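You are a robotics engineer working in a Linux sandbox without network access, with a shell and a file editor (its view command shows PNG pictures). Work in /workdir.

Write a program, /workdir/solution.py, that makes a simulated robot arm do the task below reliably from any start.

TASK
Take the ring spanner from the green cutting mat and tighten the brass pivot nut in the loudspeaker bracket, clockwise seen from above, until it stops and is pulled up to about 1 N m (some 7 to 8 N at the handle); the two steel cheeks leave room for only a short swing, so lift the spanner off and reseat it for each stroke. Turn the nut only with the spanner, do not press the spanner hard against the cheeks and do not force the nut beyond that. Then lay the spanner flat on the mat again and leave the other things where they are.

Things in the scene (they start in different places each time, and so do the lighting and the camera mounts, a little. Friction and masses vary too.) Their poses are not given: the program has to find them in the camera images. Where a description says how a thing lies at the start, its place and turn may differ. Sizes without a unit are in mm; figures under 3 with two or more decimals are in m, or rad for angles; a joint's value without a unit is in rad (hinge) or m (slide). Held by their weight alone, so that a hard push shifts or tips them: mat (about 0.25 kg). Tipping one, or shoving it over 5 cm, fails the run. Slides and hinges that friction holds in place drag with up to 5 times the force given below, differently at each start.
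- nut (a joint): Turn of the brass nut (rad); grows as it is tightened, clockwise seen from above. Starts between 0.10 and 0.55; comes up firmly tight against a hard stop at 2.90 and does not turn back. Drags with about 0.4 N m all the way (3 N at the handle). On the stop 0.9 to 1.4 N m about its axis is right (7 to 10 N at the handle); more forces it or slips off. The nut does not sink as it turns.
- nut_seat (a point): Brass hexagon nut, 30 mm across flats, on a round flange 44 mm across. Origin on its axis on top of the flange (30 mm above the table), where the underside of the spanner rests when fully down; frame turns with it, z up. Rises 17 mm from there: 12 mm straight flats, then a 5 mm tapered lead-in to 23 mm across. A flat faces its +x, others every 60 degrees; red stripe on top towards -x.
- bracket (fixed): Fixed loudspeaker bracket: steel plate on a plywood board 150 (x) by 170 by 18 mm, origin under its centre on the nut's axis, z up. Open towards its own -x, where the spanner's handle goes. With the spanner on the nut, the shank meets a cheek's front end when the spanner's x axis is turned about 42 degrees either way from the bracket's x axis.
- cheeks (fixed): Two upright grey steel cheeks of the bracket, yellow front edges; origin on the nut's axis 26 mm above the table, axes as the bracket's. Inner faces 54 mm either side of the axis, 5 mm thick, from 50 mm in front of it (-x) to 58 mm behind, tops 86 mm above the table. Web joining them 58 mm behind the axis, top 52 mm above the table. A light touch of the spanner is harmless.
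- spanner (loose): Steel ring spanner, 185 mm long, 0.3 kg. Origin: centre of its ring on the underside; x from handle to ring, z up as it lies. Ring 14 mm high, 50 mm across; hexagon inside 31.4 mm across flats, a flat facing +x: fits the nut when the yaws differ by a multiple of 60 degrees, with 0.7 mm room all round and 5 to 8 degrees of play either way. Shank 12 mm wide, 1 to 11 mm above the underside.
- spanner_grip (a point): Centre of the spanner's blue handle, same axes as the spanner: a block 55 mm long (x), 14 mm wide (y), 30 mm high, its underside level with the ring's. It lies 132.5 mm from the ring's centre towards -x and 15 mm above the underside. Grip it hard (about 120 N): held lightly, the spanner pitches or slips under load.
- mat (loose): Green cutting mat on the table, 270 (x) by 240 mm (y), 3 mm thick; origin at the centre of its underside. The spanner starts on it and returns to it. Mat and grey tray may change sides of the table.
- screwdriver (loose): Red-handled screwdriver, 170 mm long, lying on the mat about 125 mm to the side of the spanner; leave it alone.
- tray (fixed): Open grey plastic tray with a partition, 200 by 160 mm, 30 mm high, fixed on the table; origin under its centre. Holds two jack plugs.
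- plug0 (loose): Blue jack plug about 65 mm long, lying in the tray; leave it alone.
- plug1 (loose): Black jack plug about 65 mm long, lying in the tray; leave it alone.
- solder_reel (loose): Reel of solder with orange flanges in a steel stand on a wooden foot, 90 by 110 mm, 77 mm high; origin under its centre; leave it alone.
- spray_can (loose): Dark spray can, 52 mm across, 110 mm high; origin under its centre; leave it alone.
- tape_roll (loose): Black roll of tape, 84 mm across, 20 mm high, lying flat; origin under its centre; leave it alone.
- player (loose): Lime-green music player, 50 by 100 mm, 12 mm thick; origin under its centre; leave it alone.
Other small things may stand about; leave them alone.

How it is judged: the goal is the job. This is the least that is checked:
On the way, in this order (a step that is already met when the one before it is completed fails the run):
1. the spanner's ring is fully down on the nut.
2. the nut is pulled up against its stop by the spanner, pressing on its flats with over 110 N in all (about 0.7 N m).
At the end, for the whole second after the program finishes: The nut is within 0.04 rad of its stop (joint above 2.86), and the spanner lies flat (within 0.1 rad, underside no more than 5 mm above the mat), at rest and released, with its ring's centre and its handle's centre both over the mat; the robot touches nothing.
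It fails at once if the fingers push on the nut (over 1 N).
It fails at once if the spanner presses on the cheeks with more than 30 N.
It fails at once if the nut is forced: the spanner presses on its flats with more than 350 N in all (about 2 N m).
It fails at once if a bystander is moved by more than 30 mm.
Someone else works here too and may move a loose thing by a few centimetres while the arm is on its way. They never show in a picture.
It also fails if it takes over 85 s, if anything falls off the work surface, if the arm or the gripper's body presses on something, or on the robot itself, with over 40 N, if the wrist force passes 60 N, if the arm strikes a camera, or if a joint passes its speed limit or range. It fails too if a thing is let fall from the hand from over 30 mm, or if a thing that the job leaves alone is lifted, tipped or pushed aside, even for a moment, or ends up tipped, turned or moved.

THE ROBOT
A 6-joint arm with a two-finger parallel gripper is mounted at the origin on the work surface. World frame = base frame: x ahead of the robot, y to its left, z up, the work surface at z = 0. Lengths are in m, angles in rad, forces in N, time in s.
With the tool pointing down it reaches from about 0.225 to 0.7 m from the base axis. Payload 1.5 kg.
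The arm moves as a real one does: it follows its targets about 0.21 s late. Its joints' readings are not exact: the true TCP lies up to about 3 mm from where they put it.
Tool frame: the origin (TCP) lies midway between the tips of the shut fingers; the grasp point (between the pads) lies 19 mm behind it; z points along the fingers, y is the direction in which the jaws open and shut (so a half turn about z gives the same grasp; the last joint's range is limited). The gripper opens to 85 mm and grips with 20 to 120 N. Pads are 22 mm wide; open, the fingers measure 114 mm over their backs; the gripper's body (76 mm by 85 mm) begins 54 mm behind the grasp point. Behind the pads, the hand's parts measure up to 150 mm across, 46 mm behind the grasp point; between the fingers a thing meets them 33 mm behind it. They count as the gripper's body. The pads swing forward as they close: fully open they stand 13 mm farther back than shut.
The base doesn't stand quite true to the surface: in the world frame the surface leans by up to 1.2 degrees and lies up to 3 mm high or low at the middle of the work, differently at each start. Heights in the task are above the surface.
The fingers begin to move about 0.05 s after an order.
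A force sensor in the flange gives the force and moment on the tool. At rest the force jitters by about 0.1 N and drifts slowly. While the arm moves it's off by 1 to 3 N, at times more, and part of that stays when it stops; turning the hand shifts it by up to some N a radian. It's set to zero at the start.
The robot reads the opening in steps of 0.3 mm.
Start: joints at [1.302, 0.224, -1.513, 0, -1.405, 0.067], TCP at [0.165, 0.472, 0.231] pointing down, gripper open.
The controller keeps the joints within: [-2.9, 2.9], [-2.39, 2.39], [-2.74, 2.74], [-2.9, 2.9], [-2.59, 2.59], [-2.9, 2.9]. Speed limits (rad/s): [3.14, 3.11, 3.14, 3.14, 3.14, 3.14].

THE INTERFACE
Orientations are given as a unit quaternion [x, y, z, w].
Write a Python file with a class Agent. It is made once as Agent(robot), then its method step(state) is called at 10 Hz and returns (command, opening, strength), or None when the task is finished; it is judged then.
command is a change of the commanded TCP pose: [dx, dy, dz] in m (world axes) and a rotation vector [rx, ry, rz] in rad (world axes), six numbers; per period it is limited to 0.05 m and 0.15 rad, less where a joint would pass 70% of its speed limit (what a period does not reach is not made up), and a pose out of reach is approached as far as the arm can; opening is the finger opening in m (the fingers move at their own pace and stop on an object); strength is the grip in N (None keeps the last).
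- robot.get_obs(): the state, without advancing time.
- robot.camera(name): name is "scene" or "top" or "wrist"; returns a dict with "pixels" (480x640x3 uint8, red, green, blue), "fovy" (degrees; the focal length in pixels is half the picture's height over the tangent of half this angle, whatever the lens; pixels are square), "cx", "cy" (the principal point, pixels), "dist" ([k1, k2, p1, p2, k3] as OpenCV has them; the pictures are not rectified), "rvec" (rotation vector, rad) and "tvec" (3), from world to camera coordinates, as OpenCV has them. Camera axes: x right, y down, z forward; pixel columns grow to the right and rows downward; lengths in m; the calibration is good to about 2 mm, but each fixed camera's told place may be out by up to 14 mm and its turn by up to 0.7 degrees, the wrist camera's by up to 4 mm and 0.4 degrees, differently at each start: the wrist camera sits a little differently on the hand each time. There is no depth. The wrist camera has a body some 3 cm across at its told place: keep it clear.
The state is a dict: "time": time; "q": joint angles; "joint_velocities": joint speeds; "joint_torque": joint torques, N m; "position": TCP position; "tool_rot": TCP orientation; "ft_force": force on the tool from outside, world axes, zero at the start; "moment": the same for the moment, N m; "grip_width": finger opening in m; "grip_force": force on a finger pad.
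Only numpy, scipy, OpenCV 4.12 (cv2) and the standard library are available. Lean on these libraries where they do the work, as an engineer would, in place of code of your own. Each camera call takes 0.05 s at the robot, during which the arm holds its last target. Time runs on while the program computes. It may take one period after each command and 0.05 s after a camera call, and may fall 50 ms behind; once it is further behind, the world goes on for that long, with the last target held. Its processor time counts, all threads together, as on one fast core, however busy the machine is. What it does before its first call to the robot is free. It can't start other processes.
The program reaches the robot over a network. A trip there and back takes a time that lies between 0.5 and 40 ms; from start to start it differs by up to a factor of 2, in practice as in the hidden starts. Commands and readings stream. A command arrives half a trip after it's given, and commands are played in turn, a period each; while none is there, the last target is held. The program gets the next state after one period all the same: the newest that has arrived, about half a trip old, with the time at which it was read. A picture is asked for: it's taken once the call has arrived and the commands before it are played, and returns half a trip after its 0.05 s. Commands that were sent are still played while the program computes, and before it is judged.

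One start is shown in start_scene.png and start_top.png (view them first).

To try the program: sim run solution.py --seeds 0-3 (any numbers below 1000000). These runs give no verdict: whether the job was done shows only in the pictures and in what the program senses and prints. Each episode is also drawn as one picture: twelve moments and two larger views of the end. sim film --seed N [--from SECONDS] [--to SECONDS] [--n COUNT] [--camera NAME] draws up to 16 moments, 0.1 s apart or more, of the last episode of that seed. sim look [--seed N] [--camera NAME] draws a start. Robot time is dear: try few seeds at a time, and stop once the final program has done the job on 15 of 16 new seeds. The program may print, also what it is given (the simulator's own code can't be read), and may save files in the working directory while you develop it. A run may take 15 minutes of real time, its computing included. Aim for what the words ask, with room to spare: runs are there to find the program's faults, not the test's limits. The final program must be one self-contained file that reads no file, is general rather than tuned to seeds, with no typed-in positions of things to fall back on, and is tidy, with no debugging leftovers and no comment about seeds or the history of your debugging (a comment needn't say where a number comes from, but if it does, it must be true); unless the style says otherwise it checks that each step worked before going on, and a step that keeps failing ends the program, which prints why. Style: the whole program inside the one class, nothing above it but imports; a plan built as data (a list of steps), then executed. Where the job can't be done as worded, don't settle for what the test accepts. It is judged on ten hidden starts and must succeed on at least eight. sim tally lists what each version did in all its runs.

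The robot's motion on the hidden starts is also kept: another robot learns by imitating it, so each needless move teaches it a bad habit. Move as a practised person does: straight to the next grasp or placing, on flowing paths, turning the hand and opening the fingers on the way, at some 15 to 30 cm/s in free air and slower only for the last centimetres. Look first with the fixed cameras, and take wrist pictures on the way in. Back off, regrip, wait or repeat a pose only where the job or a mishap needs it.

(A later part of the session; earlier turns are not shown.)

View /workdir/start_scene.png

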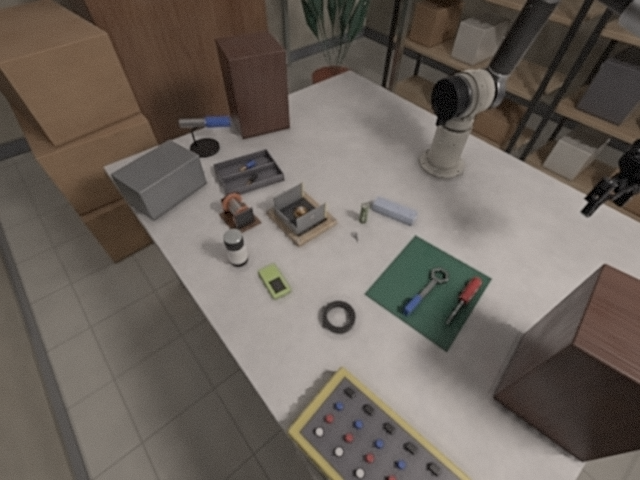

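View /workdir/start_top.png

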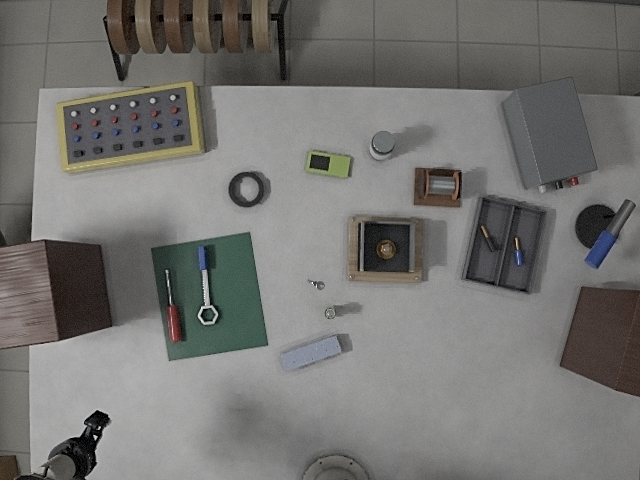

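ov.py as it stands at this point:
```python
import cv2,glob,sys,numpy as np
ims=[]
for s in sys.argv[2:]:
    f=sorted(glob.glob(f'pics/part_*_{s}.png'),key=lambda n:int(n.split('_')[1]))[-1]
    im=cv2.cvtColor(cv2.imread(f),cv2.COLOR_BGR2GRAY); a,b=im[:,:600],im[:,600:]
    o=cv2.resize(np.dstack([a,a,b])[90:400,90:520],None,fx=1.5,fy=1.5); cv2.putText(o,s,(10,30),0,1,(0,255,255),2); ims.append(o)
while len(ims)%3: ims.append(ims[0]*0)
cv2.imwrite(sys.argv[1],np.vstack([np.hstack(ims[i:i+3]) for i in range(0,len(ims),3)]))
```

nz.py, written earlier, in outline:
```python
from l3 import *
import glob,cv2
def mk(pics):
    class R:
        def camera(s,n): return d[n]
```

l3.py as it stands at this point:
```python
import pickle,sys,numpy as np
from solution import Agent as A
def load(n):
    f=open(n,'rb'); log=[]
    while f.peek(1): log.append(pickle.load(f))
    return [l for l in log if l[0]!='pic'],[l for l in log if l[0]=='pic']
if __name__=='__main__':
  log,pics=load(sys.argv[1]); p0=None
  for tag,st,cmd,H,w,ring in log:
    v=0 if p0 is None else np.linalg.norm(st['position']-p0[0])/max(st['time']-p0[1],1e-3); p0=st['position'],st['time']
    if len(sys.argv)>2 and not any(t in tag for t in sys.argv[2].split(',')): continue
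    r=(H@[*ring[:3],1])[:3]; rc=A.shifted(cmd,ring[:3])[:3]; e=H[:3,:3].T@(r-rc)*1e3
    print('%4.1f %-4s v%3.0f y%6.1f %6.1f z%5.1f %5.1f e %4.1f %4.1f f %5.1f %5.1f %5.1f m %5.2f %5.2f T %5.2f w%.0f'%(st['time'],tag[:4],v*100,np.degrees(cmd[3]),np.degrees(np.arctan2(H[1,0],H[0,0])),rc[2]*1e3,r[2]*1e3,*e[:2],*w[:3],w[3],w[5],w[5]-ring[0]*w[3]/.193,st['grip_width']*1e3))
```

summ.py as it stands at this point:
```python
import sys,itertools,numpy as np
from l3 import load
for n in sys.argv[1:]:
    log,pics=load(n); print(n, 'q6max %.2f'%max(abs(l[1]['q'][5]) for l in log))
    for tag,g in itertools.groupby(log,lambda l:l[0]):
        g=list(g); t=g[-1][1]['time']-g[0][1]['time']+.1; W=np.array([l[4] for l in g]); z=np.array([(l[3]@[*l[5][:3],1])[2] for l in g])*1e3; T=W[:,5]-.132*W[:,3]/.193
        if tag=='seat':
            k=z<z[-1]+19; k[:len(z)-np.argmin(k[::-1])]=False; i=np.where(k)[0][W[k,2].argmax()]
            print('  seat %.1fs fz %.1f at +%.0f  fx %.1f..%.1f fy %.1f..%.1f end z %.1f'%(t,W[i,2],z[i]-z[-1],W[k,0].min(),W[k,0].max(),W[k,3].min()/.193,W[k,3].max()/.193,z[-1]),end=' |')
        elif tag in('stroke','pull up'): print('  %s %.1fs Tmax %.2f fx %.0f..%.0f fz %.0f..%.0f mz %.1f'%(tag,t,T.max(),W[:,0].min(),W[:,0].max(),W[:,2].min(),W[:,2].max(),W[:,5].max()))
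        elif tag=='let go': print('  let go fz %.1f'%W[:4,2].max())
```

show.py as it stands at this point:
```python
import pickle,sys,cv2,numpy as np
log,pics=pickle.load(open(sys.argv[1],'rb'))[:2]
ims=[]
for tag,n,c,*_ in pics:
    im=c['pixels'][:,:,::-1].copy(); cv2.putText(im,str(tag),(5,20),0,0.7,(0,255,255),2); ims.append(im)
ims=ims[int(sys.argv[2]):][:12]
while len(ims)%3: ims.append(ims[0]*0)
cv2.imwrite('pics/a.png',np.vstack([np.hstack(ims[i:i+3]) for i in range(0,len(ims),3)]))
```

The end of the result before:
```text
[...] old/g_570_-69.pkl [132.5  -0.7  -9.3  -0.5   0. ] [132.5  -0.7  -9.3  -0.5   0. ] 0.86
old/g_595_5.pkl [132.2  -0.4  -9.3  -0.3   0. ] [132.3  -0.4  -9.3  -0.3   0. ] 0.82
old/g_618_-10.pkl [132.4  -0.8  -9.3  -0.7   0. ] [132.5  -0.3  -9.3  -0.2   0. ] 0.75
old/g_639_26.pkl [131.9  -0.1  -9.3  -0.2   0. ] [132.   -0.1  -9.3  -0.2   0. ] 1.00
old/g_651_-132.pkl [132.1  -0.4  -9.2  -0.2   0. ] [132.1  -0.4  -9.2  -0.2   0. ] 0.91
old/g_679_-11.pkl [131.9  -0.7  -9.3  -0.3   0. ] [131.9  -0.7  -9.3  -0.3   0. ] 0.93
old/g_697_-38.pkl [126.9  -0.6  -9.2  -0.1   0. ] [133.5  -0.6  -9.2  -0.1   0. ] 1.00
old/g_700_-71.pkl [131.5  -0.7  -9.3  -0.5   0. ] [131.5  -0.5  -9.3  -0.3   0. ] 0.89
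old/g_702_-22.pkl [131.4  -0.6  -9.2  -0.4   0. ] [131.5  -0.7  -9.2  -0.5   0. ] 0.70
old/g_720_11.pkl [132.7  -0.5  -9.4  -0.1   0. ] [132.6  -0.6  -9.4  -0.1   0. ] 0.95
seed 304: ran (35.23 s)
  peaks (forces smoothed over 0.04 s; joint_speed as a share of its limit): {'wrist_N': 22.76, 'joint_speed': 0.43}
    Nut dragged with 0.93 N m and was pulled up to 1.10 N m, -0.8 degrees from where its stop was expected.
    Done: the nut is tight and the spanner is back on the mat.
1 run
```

```bash
cd /workdir && for r in 400-403 404-407; do sim run solution.py --seeds $r | grep -v -e drawn -e printed; sim tally | tail -1; done
```

```text
seed 400: ran (36.46 s)
  peaks (forces smoothed over 0.04 s; joint_speed as a share of its limit): {'wrist_N': 19.63, 'joint_speed': 0.44}
    Nut dragged with 0.97 N m and was pulled up to 1.15 N m, -0.5 degrees from where its stop was expected.
    Done: the nut is tight and the spanner is back on the mat.
seed 401: ran (33.36 s)
  peaks (forces smoothed over 0.04 s; joint_speed as a share of its limit): {'wrist_N': 20.56, 'joint_speed': 0.5}
    Nut dragged with 0.90 N m and was pulled up to 1.01 N m, -1.9 degrees from where its stop was expected.
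    Done: the nut is tight and the spanner is back on the mat.
seed 402: ran (36.95 s)
  peaks (forces smoothed over 0.04 s; joint_speed as a share of its limit): {'wrist_N': 15.72, 'joint_speed': 0.47}
    Nut dragged with 0.99 N m and was pulled up to 1.24 N m, -1.1 degrees from where its stop was expected.
    Done: the nut is tight and the spanner is back on the mat.
seed 403: ran (34.36 s)
  peaks (forces smoothed over 0.04 s; joint_speed as a share of its limit): {'wrist_N': 24.03, 'joint_speed': 0.43}
    Nut dragged with 0.81 N m and was pulled up to 1.07 N m, -1.2 degrees from where its stop was expected.
    Done: the nut is tight and the spanner is back on the mat.
4 run
version 30, solution.py as it stands: 5 runs, on seeds 304,400-403; peak wrist force 24 N, highest fall 0 mm, largest shift of a thing to be left alone 0 mm
seed 404: ran (37.16 s)
  peaks (forces smoothed over 0.04 s; joint_speed as a share of its limit): {'wrist_N': 17.48, 'joint_speed': 0.48}
    Nut dragged with 0.83 N m and was pulled up to 1.11 N m, +0.2 degrees from where its stop was expected.
    Done: the nut is tight and the spanner is back on the mat.
seed 405: ran (50.3 s)
  peaks (forces smoothed over 0.04 s; joint_speed as a share of its limit): {'wrist_N': 21.67, 'joint_speed': 0.5}
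    25.3 s: step 'seat' failed: the ring did not settle on the flange (+20 mm, 1 N)
    Nut dragged with 0.92 N m and was pulled up to 1.09 N m, -1.5 degrees from where its stop was expected.
    Done: the nut is tight and the spanner is back on the mat.
seed 406: ran (34.7 s)
  peaks (forces smoothed over 0.04 s; joint_speed as a share of its limit): {'wrist_N': 23.75, 'joint_speed': 0.46}
    Nut dragged with 0.91 N m and was pulled up to 1.06 N m, -1.1 degrees from where its stop was expected.
    Done: the nut is tight and the spanner is back on the mat.
seed 407: ran (35.84 s)
  peaks (forces smoothed over 0.04 s; joint_speed as a share of its limit): {'wrist_N': 22.57, 'joint_speed': 0.48}
    Nut dragged with 0.95 N m and was pulled up to 1.17 N m, -0.4 degrees from where its stop was expected.
    Done: the nut is tight and the spanner is back on the mat.
4 run
version 30, solution.py as it stands: 9 runs, on seeds 304,400-407; peak wrist force 24 N, highest fall 0 mm, largest shift of a thing to be left alone 0 mm
```

```bash
cd /workdir && for r in 408-411 412-415; do sim run solution.py --seeds $r | grep -v -e drawn -e printed; sim tally | tail -1; done; sim film --seed 405 --from 15 --to 30 --n 16 --camera wrist
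```

```text
seed 408: ran (37.23 s)
  peaks (forces smoothed over 0.04 s; joint_speed as a share of its limit): {'wrist_N': 16.36, 'joint_speed': 0.44}
    Nut dragged with 0.41 N m and was pulled up to 1.01 N m, -0.8 degrees from where its stop was expected.
    Done: the nut is tight and the spanner is back on the mat.
seed 409: ran (35.45 s)
  peaks (forces smoothed over 0.04 s; joint_speed as a share of its limit): {'wrist_N': 21.38, 'joint_speed': 0.43}
    Nut dragged with 0.94 N m and was pulled up to 1.04 N m, -1.9 degrees from where its stop was expected.
    Done: the nut is tight and the spanner is back on the mat.
seed 410: ran (36.27 s)
  peaks (forces smoothed over 0.04 s; joint_speed as a share of its limit): {'wrist_N': 21.43, 'joint_speed': 0.5}
    Nut dragged with 0.98 N m and was pulled up to 1.09 N m, -0.5 degrees from where its stop was expected.
    Done: the nut is tight and the spanner is back on the mat.
seed 411: ran (51.5 s)
  peaks (forces smoothed over 0.04 s; joint_speed as a share of its limit): {'wrist_N': 22.96, 'joint_speed': 0.5}
    15.1 s: step 'seat' failed: the ring did not settle on the flange (+1 mm, 2 N)
    Nut dragged with 1.16 N m and was pulled up to 1.32 N m, -0.6 degrees from where its stop was expected.
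    Done: the nut is tight and the spanner is back on the mat.
4 run
version 30, solution.py as it stands: 13 runs, on seeds 304,400-411; peak wrist force 24 N, highest fall 0 mm, largest shift of a thing to be left alone 0 mm
seed 412: ran (38.67 s)
  peaks (forces smoothed over 0.04 s; joint_speed as a share of its limit): {'wrist_N': 16.63, 'joint_speed': 0.45}
    Nut dragged with 0.76 N m and was pulled up to 1.06 N m, -0.4 degrees from where its stop was expected.
    Done: the nut is tight and the spanner is back on the mat.
seed 413: ran (34.58 s)
  peaks (forces smoothed over 0.04 s; joint_speed as a share of its limit): {'wrist_N': 13.45, 'joint_speed': 0.48}
    16.5 s: step 'stroke' failed: the ring turned without the nut
    24.9 s: step 'stroke' failed: the ring turned without the nut
    33.3 s: step 'stroke' failed: the ring turned without the nut
    Giving up.
seed 414: ran (33.57 s)
  peaks (forces smoothed over 0.04 s; joint_speed as a share of its limit): {'wrist_N': 25.83, 'joint_speed': 0.49}
    Nut dragged with 0.91 N m and was pulled up to 1.09 N m, -1.1 degrees from where its stop was expected.
    Done: the nut is tight and the spanner is back on the mat.
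seed 415: ran (32.87 s)
  peaks (forces smoothed over 0.04 s; joint_speed as a share of its limit): {'wrist_N': 23.67, 'joint_speed': 0.43}
    Nut dragged with 0.37 N m and was pulled up to 1.03 N m, -1.5 degrees from where its stop was expected.
    Done: the nut is tight and the spanner is back on the mat.
4 run
version 30, solution.py as it stands: 17 runs, on seeds 304,400-415; peak wrist force 26 N, highest fall 0 mm, largest shift of a thing to be left alone 104 mm
picture: /workdir/pics/part_26_405.png
```

```bash
cd /workdir && for s in 412 413 414 415; do sim film --seed $s --camera top --n 2 >/dev/null; done; python3 ov.py pics/b.png 412 413 414 415 ; rm -f ex/g_*; cat solution.py dev_tail.py > dev.py; cp dev.py t.py; cat >> t.py <<'E'
_B2=Agent
class Agent(_B2):
    def step(s,st):
        return None if st['time']>17 else super().step(st)
    def survey(s):
        r=yield from super().survey(); o=s.obstacles
        if o: y=np.degrees([x[0]-s.bracket[3] for x in o]); print({x[1][0] for x in o},y.min(),y.max())
        return r
E
sim run t.py --seeds 411,413 | grep -v 'spanner \['; sim run dev.py --seeds 405,409 | grep -v 'spanner \['
```

View /workdir/pics/b.png

```text
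seed 411: ran (18.37 s)
  peaks (forces smoothed over 0.04 s; joint_speed as a share of its limit): {'wrist_N': 17.26, 'joint_speed': 0.5}
  printed:
    {0.275} 7.3935904785175 17.653744467754308
    ex/g_553_94.pkl
    7.7 strokes [ 22.8 -36.5  33.  -36.5  33.  -20. ] bracket yaw 10.1 top 9.5 seat [560.6  78.   31.9] ring [134.6  -0.9  -9.3  -0.4   0. ]
    15.1 s: step 'seat' failed: the ring did not settle on the flange (+1 mm, 2 N)
    16.3 strokes [ 23.7 -36.5  33.  -36.5  33.  -20. ] bracket yaw 10.1 top 9.5 seat [561.5  78.7  30. ] ring [134.6  -0.9  -9.3  -0.4   0. ]
seed 413: ran (18.32 s)
  peaks (forces smoothed over 0.04 s; joint_speed as a share of its limit): {'wrist_N': 13.45, 'joint_speed': 0.36}
  printed:
    ex/g_609_-27.pkl
    9.6 strokes [ 16.  -36.5  33.  -36.5  33.  -20. ] bracket yaw -16.6 top -17.4 seat [590.4 -28.7  29.6] ring [172.5  -0.3  -9.3  -0.2   0. ]
    16.5 s: step 'stroke' failed: the ring turned without the nut
seed 411 drawn, picture: /workdir/pics/film_168_411.png
seed 413 drawn, picture: /workdir/pics/film_168_413.png
2 run
seed 405: ran (50.3 s)
  peaks (forces smoothed over 0.04 s; joint_speed as a share of its limit): {'wrist_N': 21.67, 'joint_speed': 0.5}
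  printed:
    ex/g_702_-103.pkl
    9.4 strokes [ 16.1 -36.5  33.  -36.5  33.  -20. ] bracket yaw 15.3 top 15.3 seat [702.4 -87.8  30.7] ring [134.3  -1.6  -8.9  -0.5   0. ]
    25.3 s: step 'seat' failed: the ring did not settle on the flange (+20 mm, 1 N)
    26.5 strokes [ 31.8 -36.5  33.  -20. ] bracket yaw 15.1 top 15.3 seat [701.7 -85.8  34.6] ring [134.3  -1.6  -8.9  -0.5   0. ]
    Nut dragged with 0.92 N m and was pulled up to 1.09 N m, -1.5 degrees from where its stop was expected.
    Done: the nut is tight and the spanner is back on the mat.
seed 409: ran (35.45 s)
  peaks (forces smoothed over 0.04 s; joint_speed as a share of its limit): {'wrist_N': 21.38, 'joint_speed': 0.43}
  printed:
    ex/g_588_-17.pkl
    9.3 strokes [ 25.8 -36.5  33.  -36.5  33.  -20. ] bracket yaw 15.1 top 14.6 seat [601.4 -17.7  29.5] ring [130.7  -0.2  -8.9   0.1   0. ]
    Nut dragged with 0.94 N m and was pulled up to 1.04 N m, -1.9 degrees from where its stop was expected.
    Done: the nut is tight and the spanner is back on the mat.
seed 405 drawn, picture: /workdir/pics/film_170_405.png
seed 409 drawn, picture: /workdir/pics/film_170_409.png
2 run
```

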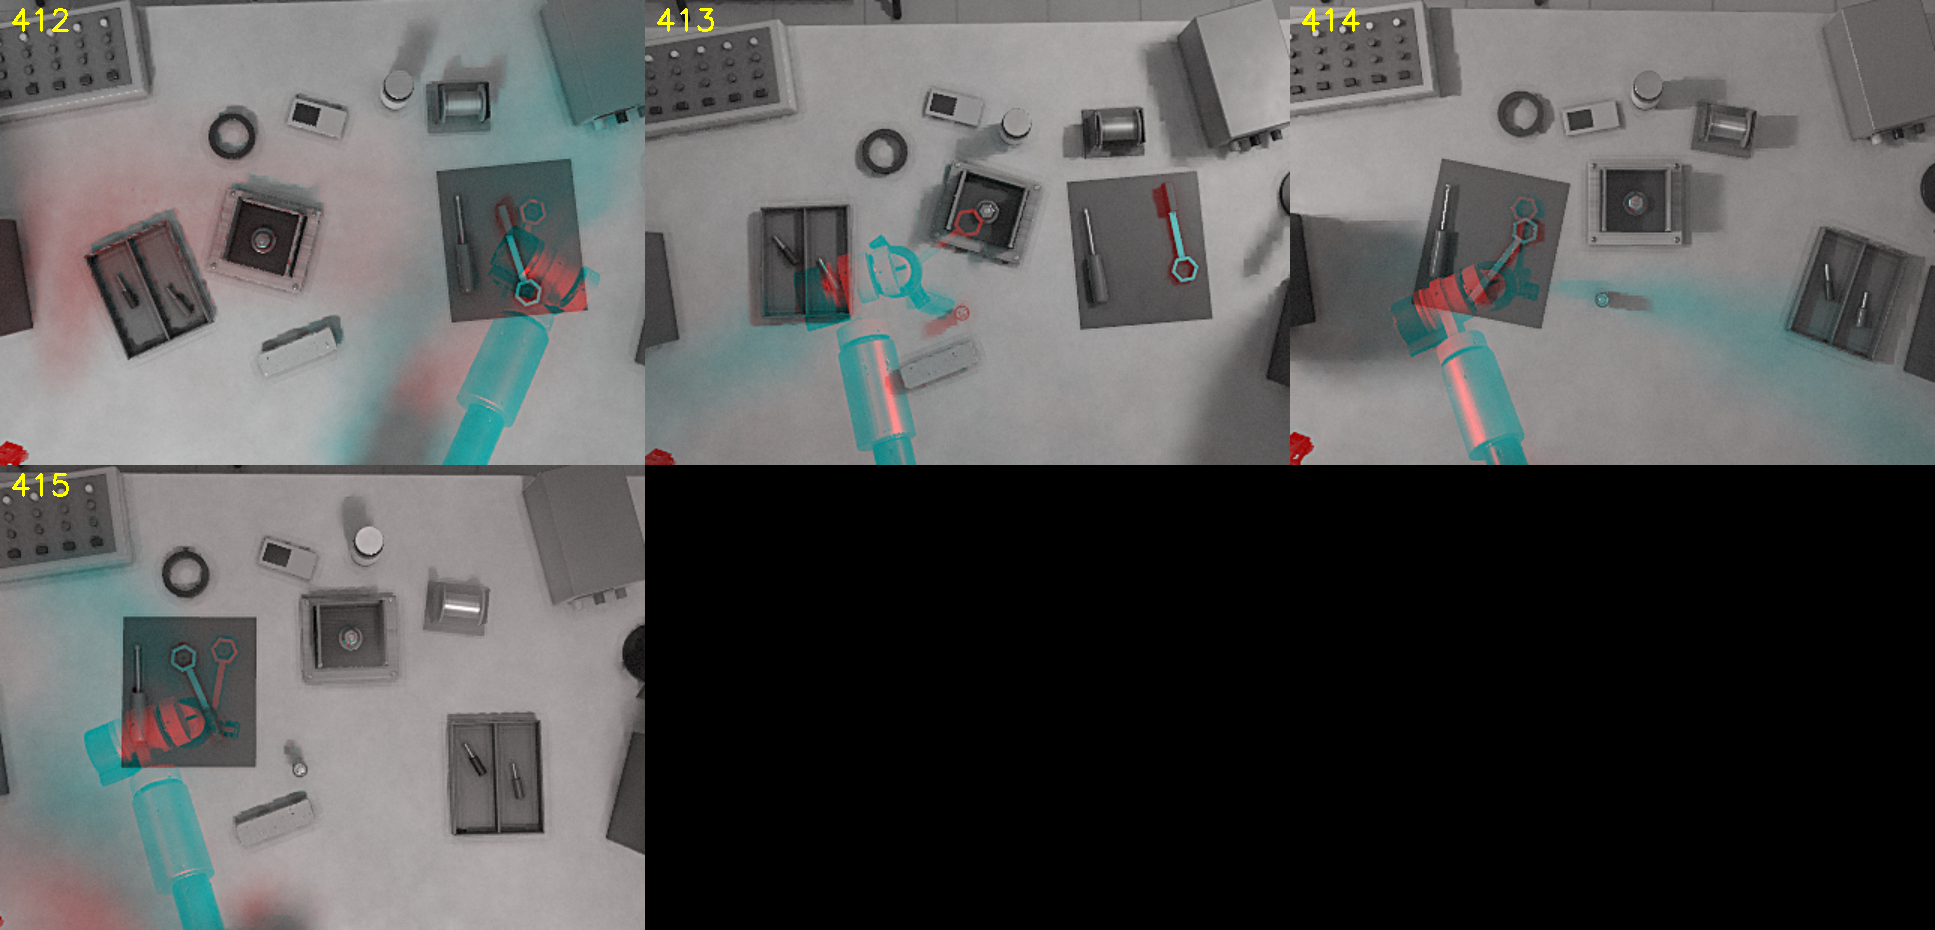

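```bash
cd /workdir && cp ex/g_* old/; python3 - <<'E'
from nz import *
ims=[]
for n in sorted(glob.glob('old/g_*')):
    log,pics=load(n); a=mk(pics); p=[p for p in pics if p[1]=='grip'][0]; v=dict(a.as_view(p[3]),T=a.mount); r=log[-1][5]
    m,_=a.fit(v,a.shank_outline,[.1325,0,r[2],0,0],(16,),(1,3)); q=a.project(v,m,np.array([[-.105,0,.011],[-.105,0,.030]]))
    c=q[0].round().astype(int); im=cv2.resize(v['pixels'][c[1]-30:c[1]+40,c[0]-35:c[0]+35,::-1],None,fx=4,fy=4,interpolation=cv2.INTER_CUBIC)
    for k in q: cv2.circle(im,tuple(((k-c+[35,30])*4+1.5).astype(int)),2,(0,255,0),-1)
    cv2.putText(im,'%s %.1f'%(n[6:-4],r[0]*1e3),(5,20),0,.6,(0,0,255),2); ims.append(im)
while len(ims)%6: ims.append(ims[0]*0)
cv2.imwrite('pics/a.png',np.vstack([np.hstack(ims[i:i+6]) for i in range(0,len(ims),6)]))
E
python3 l3.py ex/g_588_-17.pkl pull | tail -22; echo; python3 l3.py ex/g_553_94.pkl seat | tail -62 | head -52| awk 'NR%2==0'; echo; python3 l3.py ex/g_702_-103.pkl | awk '$1>16.5&&$1<24.5&&NR%2==0'; python3 summ.py ex/g_702*
```

View /workdir/pics/a.png

```text
26.9 pull v 10 y   7.7   21.9 z 29.2  27.2 e -0.2 -1.5 f   0.8  -1.8   1.7 m -0.02  0.95 T  0.96 w11
27.0 pull v 10 y   3.8   17.6 z 29.2  27.2 e -0.2 -1.4 f   0.8  -0.8   2.4 m  0.02  0.97 T  0.96 w11
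27.1 pull v 10 y   0.8   13.3 z 29.2  27.2 e -0.2 -1.4 f  -0.6  -1.2   2.2 m  0.10  1.01 T  0.94 w11
27.2 pull v  9 y  -1.3    9.2 z 29.2  27.2 e -0.1 -1.4 f  -1.6  -0.4   2.3 m  0.13  1.04 T  0.96 w11
27.3 pull v  9 y  -2.3    5.5 z 29.2  27.3 e -0.1 -1.3 f  -1.4   1.1   1.9 m  0.11  1.02 T  0.94 w11
27.4 pull v  7 y  -2.5    2.5 z 29.2  27.3 e -0.1 -1.2 f  -0.7  -0.9   1.4 m  0.14  0.98 T  0.88 w11
27.5 pull v  5 y  -2.5    0.3 z 29.2  27.4 e -0.1 -1.2 f  -1.2  -0.3   1.9 m  0.14  1.00 T  0.90 w11
27.6 pull v  3 y  -2.5   -1.1 z 29.2  27.5 e -0.0 -1.1 f  -0.7   0.4   1.6 m  0.02  0.95 T  0.93 w11
27.7 pull v  2 y  -2.5   -1.9 z 29.2  28.1 e  0.0 -0.9 f   1.0  -0.8  -1.3 m -0.19  0.85 T  0.98 w11
27.8 pull v  1 y  -2.6   -2.2 z 29.2  28.7 e  0.1 -0.7 f   2.1  -1.1  -3.1 m -0.28  0.82 T  1.00 w11
27.9 pull v  1 y  -2.7   -2.4 z 29.2  29.1 e  0.2 -0.6 f   3.3  -1.1  -5.1 m -0.40  0.76 T  1.03 w11
28.0 pull v  0 y  -2.8   -2.5 z 29.2  29.4 e  0.2 -0.5 f   3.7  -1.8  -5.5 m -0.47  0.70 T  1.02 w11
28.1 pull v  0 y  -2.9   -2.6 z 29.2  29.5 e  0.2 -0.3 f   3.4  -2.4  -6.3 m -0.54  0.67 T  1.03 w11
28.2 pull v  0 y  -3.0   -2.7 z 29.2  29.6 e  0.2 -0.2 f   2.2  -2.8  -5.9 m -0.61  0.61 T  1.02 w11
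28.3 pull v  0 y  -3.1   -2.8 z 29.2  29.7 e  0.2 -0.1 f   2.2  -3.3  -6.6 m -0.66  0.57 T  1.02 w11
28.4 pull v  0 y  -3.2   -2.9 z 29.2  29.8 e  0.2 -0.1 f   2.9  -3.3  -6.4 m -0.71  0.54 T  1.02 w11
28.5 pull v  0 y  -3.3   -3.0 z 29.2  29.8 e  0.2 -0.0 f   2.8  -3.5  -6.4 m -0.74  0.52 T  1.02 w11
28.6 pull v  0 y  -2.5   -3.1 z 29.2  29.8 e  0.2  0.0 f   3.2  -3.5  -6.2 m -0.75  0.53 T  1.04 w11
28.7 pull v  0 y   0.4   -3.2 z 29.2  29.8 e  0.2  0.0 f   3.3  -3.5  -6.4 m -0.75  0.51 T  1.02 w11
28.8 pull v  0 y   3.3   -3.1 z 30.0  29.8 e  0.3  0.2 f   3.4  -3.9  -6.3 m -0.77  0.45 T  0.98 w11
28.9 pull v  1 y   4.0   -2.0 z 33.8  29.8 e  0.5  2.2 f   1.9  -6.4  -4.9 m -1.22 -0.43 T  0.39 w11
29.0 pull v  4 y   4.0    0.0 z 40.4  29.8 e  0.8  2.9 f  -1.3  -5.3  -2.6 m -1.26 -0.69 T  0.17 w11

 9.8 seat v  3 y  33.3   33.3 z 51.1  58.1 e -1.7  0.3 f  -0.4  -0.3   0.0 m  0.00  0.00 T  0.00 w11
10.0 seat v  2 y  33.3   33.3 z 47.5  54.0 e -1.5  0.2 f  -0.2  -0.2   0.6 m -0.02  0.01 T  0.02 w11
10.2 seat v  2 y  33.3   33.3 z 44.2  50.8 e -0.9 -0.1 f   0.8   0.1   2.9 m -0.01  0.01 T  0.02 w11
10.4 seat v  2 y  33.3   33.2 z 42.8  47.6 e -0.2 -0.3 f   2.7  -0.3   5.0 m -0.02  0.03 T  0.04 w11
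10.6 seat v  1 y  33.3   33.2 z 43.6  45.2 e  0.9 -0.4 f   4.0  -0.6   7.7 m -0.05  0.04 T  0.07 w11
10.8 seat v  0 y  33.3   33.2 z 45.1  44.7 e  1.7 -0.4 f   4.0  -0.4   7.7 m -0.04  0.02 T  0.04 w11
11.0 seat v  0 y  33.3   33.2 z 46.5  44.7 e  1.9 -0.4 f   3.8  -0.6   7.5 m -0.03  0.02 T  0.04 w11
11.2 seat v  0 y  33.3   33.2 z 48.0  44.7 e  2.1 -0.4 f   3.9  -0.3   7.6 m -0.04  0.03 T  0.05 w11
11.4 seat v  0 y  33.3   33.2 z 49.4  44.7 e  2.3 -0.4 f   4.0  -0.6   7.5 m -0.04  0.02 T  0.04 w11
11.6 seat v  0 y  33.3   33.2 z 50.7  44.7 e  2.0 -0.4 f   7.2  -1.0   7.3 m -0.15 -0.05 T  0.06 w11
11.8 seat v  1 y  33.3   33.2 z 51.7  45.1 e  1.2 -0.3 f   8.2  -0.2   6.6 m -0.03  0.01 T  0.03 w11
12.0 seat v  1 y  33.3   33.2 z 51.5  45.9 e  0.2 -0.4 f   7.6  -0.2   5.6 m  0.00  0.05 T  0.05 w11
12.2 seat v  0 y  33.3   33.2 z 50.5  46.6 e -0.7 -0.5 f   6.9  -0.2   4.6 m  0.05  0.07 T  0.03 w11
12.4 seat v  0 y  33.3   33.2 z 49.2  46.9 e -1.4 -0.6 f   5.3   0.6   4.4 m  0.09  0.11 T  0.04 w11
12.6 seat v  0 y  33.3   33.2 z 47.4  47.0 e -2.1 -0.6 f   4.4   0.7   4.0 m  0.13  0.11 T  0.02 w11
12.8 seat v  0 y  33.3   33.2 z 46.4  46.4 e -2.6 -0.6 f   4.1   0.5   5.8 m  0.08  0.10 T  0.05 w11
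13.0 seat v  1 y  33.3   33.1 z 44.9  46.1 e -2.1 -1.2 f   2.6   0.8   3.9 m  0.09  0.09 T  0.03 w11
13.2 seat v  1 y  33.3   33.1 z 42.7  45.8 e -2.4 -1.0 f   1.8  -0.7   3.5 m -0.12 -0.05 T  0.04 w11
13.4 seat v  1 y  33.3   33.2 z 40.4  44.1 e -3.2 -0.2 f   5.4  -2.5   3.2 m -0.37 -0.21 T  0.05 w11
13.6 seat v  1 y  33.3   33.1 z 38.8  41.7 e -3.2 -0.1 f   4.3  -2.2   2.6 m -0.43 -0.25 T  0.05 w11
13.8 seat v  1 y  33.3   33.1 z 37.5  39.6 e -3.1  0.0 f   4.6  -2.3   2.1 m -0.44 -0.25 T  0.06 w11
14.0 seat v  1 y  33.3   33.2 z 36.1  38.2 e -2.8  0.2 f   0.4  -2.9   1.5 m -0.50 -0.31 T  0.04 w11
14.2 seat v  0 y  33.2   33.2 z 36.2  37.0 e -1.3  0.1 f  -6.3  -2.6   2.7 m -0.59 -0.36 T  0.05 w11
14.4 seat v  0 y  33.2   33.2 z 44.5  36.4 e  2.0 -0.1 f  -7.3  -2.1   4.1 m -0.44 -0.24 T  0.06 w11
14.6 seat v  0 y  33.2   33.2 z 73.6  36.6 e 10.0 -0.1 f  -2.3  -2.5   1.6 m -0.52 -0.30 T  0.06 w11
14.8 seat v 13 y  33.2   33.2 z113.5  55.0 e 16.0  0.3 f   0.8   0.3  -0.8 m  0.03  0.03 T  0.01 w11

16.7 stro v 10 y -19.5   -9.7 z 35.6  30.7 e -3.8 -5.5 f -16.2  -5.5   9.2 m -0.93  0.28 T  0.92 w11
16.9 stro v  7 y -20.7  -16.2 z 35.6  32.3 e -3.2 -5.7 f  -8.4  -6.4   4.2 m -1.13  0.14 T  0.93 w11
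17.1 stro v  3 y -20.7  -19.6 z 35.6  32.8 e -2.8 -5.7 f  -9.4  -6.5   4.8 m -1.21  0.03 T  0.87 w11
17.3 stro v  1 y -19.9  -20.4 z 35.6  32.8 e -2.7 -5.7 f  -9.5  -5.8   4.3 m -1.22  0.06 T  0.91 w11
17.5 stro v  0 y -14.1  -20.4 z 36.4  32.8 e -2.6 -5.5 f  -9.7  -6.6   4.6 m -1.27 -0.05 T  0.83 w11
17.7 stro v  4 y -13.3  -17.2 z 46.8  32.1 e -2.1 -1.6 f -18.3  -8.3   8.3 m -1.91 -1.26 T  0.07 w11
17.9 stro v  4 y -13.3  -14.3 z 61.0  34.7 e -1.0 -1.5 f  -9.9  -6.6   2.1 m -1.62 -1.07 T  0.06 w11
18.1 seat v  5 y -10.0  -13.6 z 65.6  44.9 e -1.2 -1.5 f   3.5  -6.0  -2.7 m -1.49 -0.94 T  0.10 w11
18.3 seat v  6 y   1.4  -11.8 z 65.6  57.6 e -1.2  1.9 f   0.1   1.3  -0.7 m  0.02 -0.03 T -0.04 w11
18.5 seat v 10 y  14.5   -4.8 z 65.6  61.7 e -0.3  3.6 f   0.6   0.5  -1.5 m  0.01 -0.04 T -0.04 w11
18.7 seat v 15 y  27.6    6.8 z 65.6  67.4 e  2.2  3.9 f   0.5   0.4   0.6 m -0.03 -0.01 T  0.01 w11
18.9 seat v 15 y  40.6   19.7 z 65.6  68.1 e  3.2  3.1 f  -0.3   0.1  -0.6 m -0.04 -0.00 T  0.03 w11
19.1 seat v 15 y  48.3   32.7 z 65.6  68.2 e  3.9  2.2 f  -0.7   0.7  -1.1 m -0.05  0.02 T  0.05 w11
19.3 seat v 12 y  48.8   43.4 z 65.6  67.9 e  3.6  0.6 f  -1.0  -0.6  -0.5 m -0.06  0.03 T  0.07 w11
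19.5 seat v  3 y  48.8   47.9 z 61.1  67.1 e  2.7  0.5 f  -0.2   0.2  -0.3 m  0.01  0.01 T  0.01 w11
19.7 seat v  2 y  48.8   48.7 z 54.0  65.1 e  1.0  0.9 f   0.0   0.2  -0.1 m  0.00 -0.01 T -0.01 w11
19.9 seat v  3 y  48.8   48.8 z 50.3  60.0 e  0.4  0.3 f  -0.3  -0.5  -0.3 m  0.00  0.01 T  0.01 w11
20.1 seat v  2 y  48.8   48.8 z 46.7  55.7 e  1.1 -1.5 f   0.0  -0.7   0.7 m  0.03  0.01 T -0.01 w11
20.3 seat v  2 y  48.8   48.8 z 43.1  50.4 e  0.4 -0.4 f  -0.1  -0.3   1.9 m  0.06  0.00 T -0.04 w11
20.5 seat v  1 y  48.8   48.8 z 44.6  47.9 e  0.7 -1.0 f  -1.9   0.6   9.7 m  0.21  0.11 T -0.04 w11
20.7 seat v  0 y  48.8   48.8 z 48.2  46.8 e  1.0 -1.3 f  -1.6   0.6  12.6 m  0.29  0.12 T -0.08 w11
20.9 seat v  0 y  48.8   48.8 z 51.8  46.8 e  1.0 -1.3 f  -1.3   0.9  12.7 m  0.28  0.13 T -0.07 w11
21.1 seat v  0 y  48.8   48.8 z 55.4  46.8 e  1.0 -1.0 f   1.4  -0.3  11.8 m -0.01 -0.05 T -0.05 w11
21.3 seat v  1 y  48.8   48.8 z 60.4  47.7 e  0.3  0.2 f   0.8  -1.8   9.0 m -0.19 -0.14 T -0.01 w11
21.5 seat v  3 y  48.8   48.9 z 60.9  50.1 e -1.8  2.5 f   0.1  -0.3  -1.0 m  0.04  0.01 T -0.02 w11
21.7 seat v  4 y  48.8   48.9 z 55.5  59.1 e -0.9  0.2 f   0.1  -0.1  -0.7 m -0.02 -0.01 T  0.00 w11
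21.9 seat v  0 y  48.8   48.9 z 51.2  59.9 e -0.9 -0.0 f  -0.0  -0.1  -0.3 m -0.00 -0.00 T -0.00 w11
22.1 seat v  2 y  48.8   48.9 z 47.6  60.1 e  0.2 -2.2 f  -0.2   0.4   0.7 m  0.00  0.01 T  0.01 w11
22.3 seat v  4 y  48.8   48.8 z 44.0  53.5 e  0.4 -1.5 f  -0.0  -1.0   0.7 m  0.07  0.00 T -0.05 w11
22.5 seat v  2 y  48.8   48.9 z 43.4  48.7 e  0.2 -0.9 f  -2.7   1.2   7.6 m  0.23  0.16 T -0.00 w11
22.7 seat v  1 y  48.8   48.8 z 47.0  47.0 e  0.9 -1.5 f  -2.1   0.9  12.7 m  0.24  0.12 T -0.04 w11
22.9 seat v  0 y  48.8   48.8 z 50.6  47.0 e  1.0 -1.5 f  -2.4   1.1  12.7 m  0.25  0.14 T -0.03 w11
23.1 seat v  0 y  48.8   48.8 z 54.2  47.0 e  1.1 -1.4 f  -1.8   0.6  12.7 m  0.18  0.10 T -0.02 w11
23.3 seat v  1 y  48.8   48.8 z 58.9  47.5 e  0.9 -0.4 f   0.8  -1.6  10.2 m -0.20 -0.14 T -0.00 w11
23.5 seat v  3 y  48.8   48.8 z 59.9  49.1 e -0.8  2.9 f   1.0   0.6   0.1 m -0.02 -0.08 T -0.07 w11
23.7 seat v  4 y  48.8   48.8 z 54.9  57.0 e -0.2  1.0 f  -0.2  -0.0   0.0 m -0.03  0.00 T  0.02 w11
23.9 seat v  0 y  48.8   48.8 z 50.8  58.6 e  0.0  0.5 f   0.0  -0.4  -0.5 m  0.02 -0.00 T -0.02 w11
24.1 seat v  2 y  48.8   48.8 z 47.2  58.9 e  0.8 -1.2 f  -0.0   0.8  -0.4 m -0.01  0.01 T  0.01 w11
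24.3 seat v  4 y  48.8   48.8 z 43.6  54.2 e  1.2 -1.7 f   0.8  -0.4   0.7 m  0.02 -0.02 T -0.04 w11
ex/g_702_-103.pkl q6max 2.86
  seat 5.7s fz 8.3 at +9  fx 0.7..14.1 fy -0.6..3.0 end z 33.4 |  stroke 2.9s Tmax 1.12 fx -19..-1 fz 2..10 mz 0.9
Traceback (most recent call last):
  File "/workdir/summ.py", line 8, in <module>
    k=z<z[-1]+19; k[:len(z)-np.argmin(k[::-1])]=False; i=np.where(k)[0][W[k,2].argmax()]
                                                                        ~~~~~~~~~~~~~^^
ValueError: attempt to get argmax of an empty sequence
```

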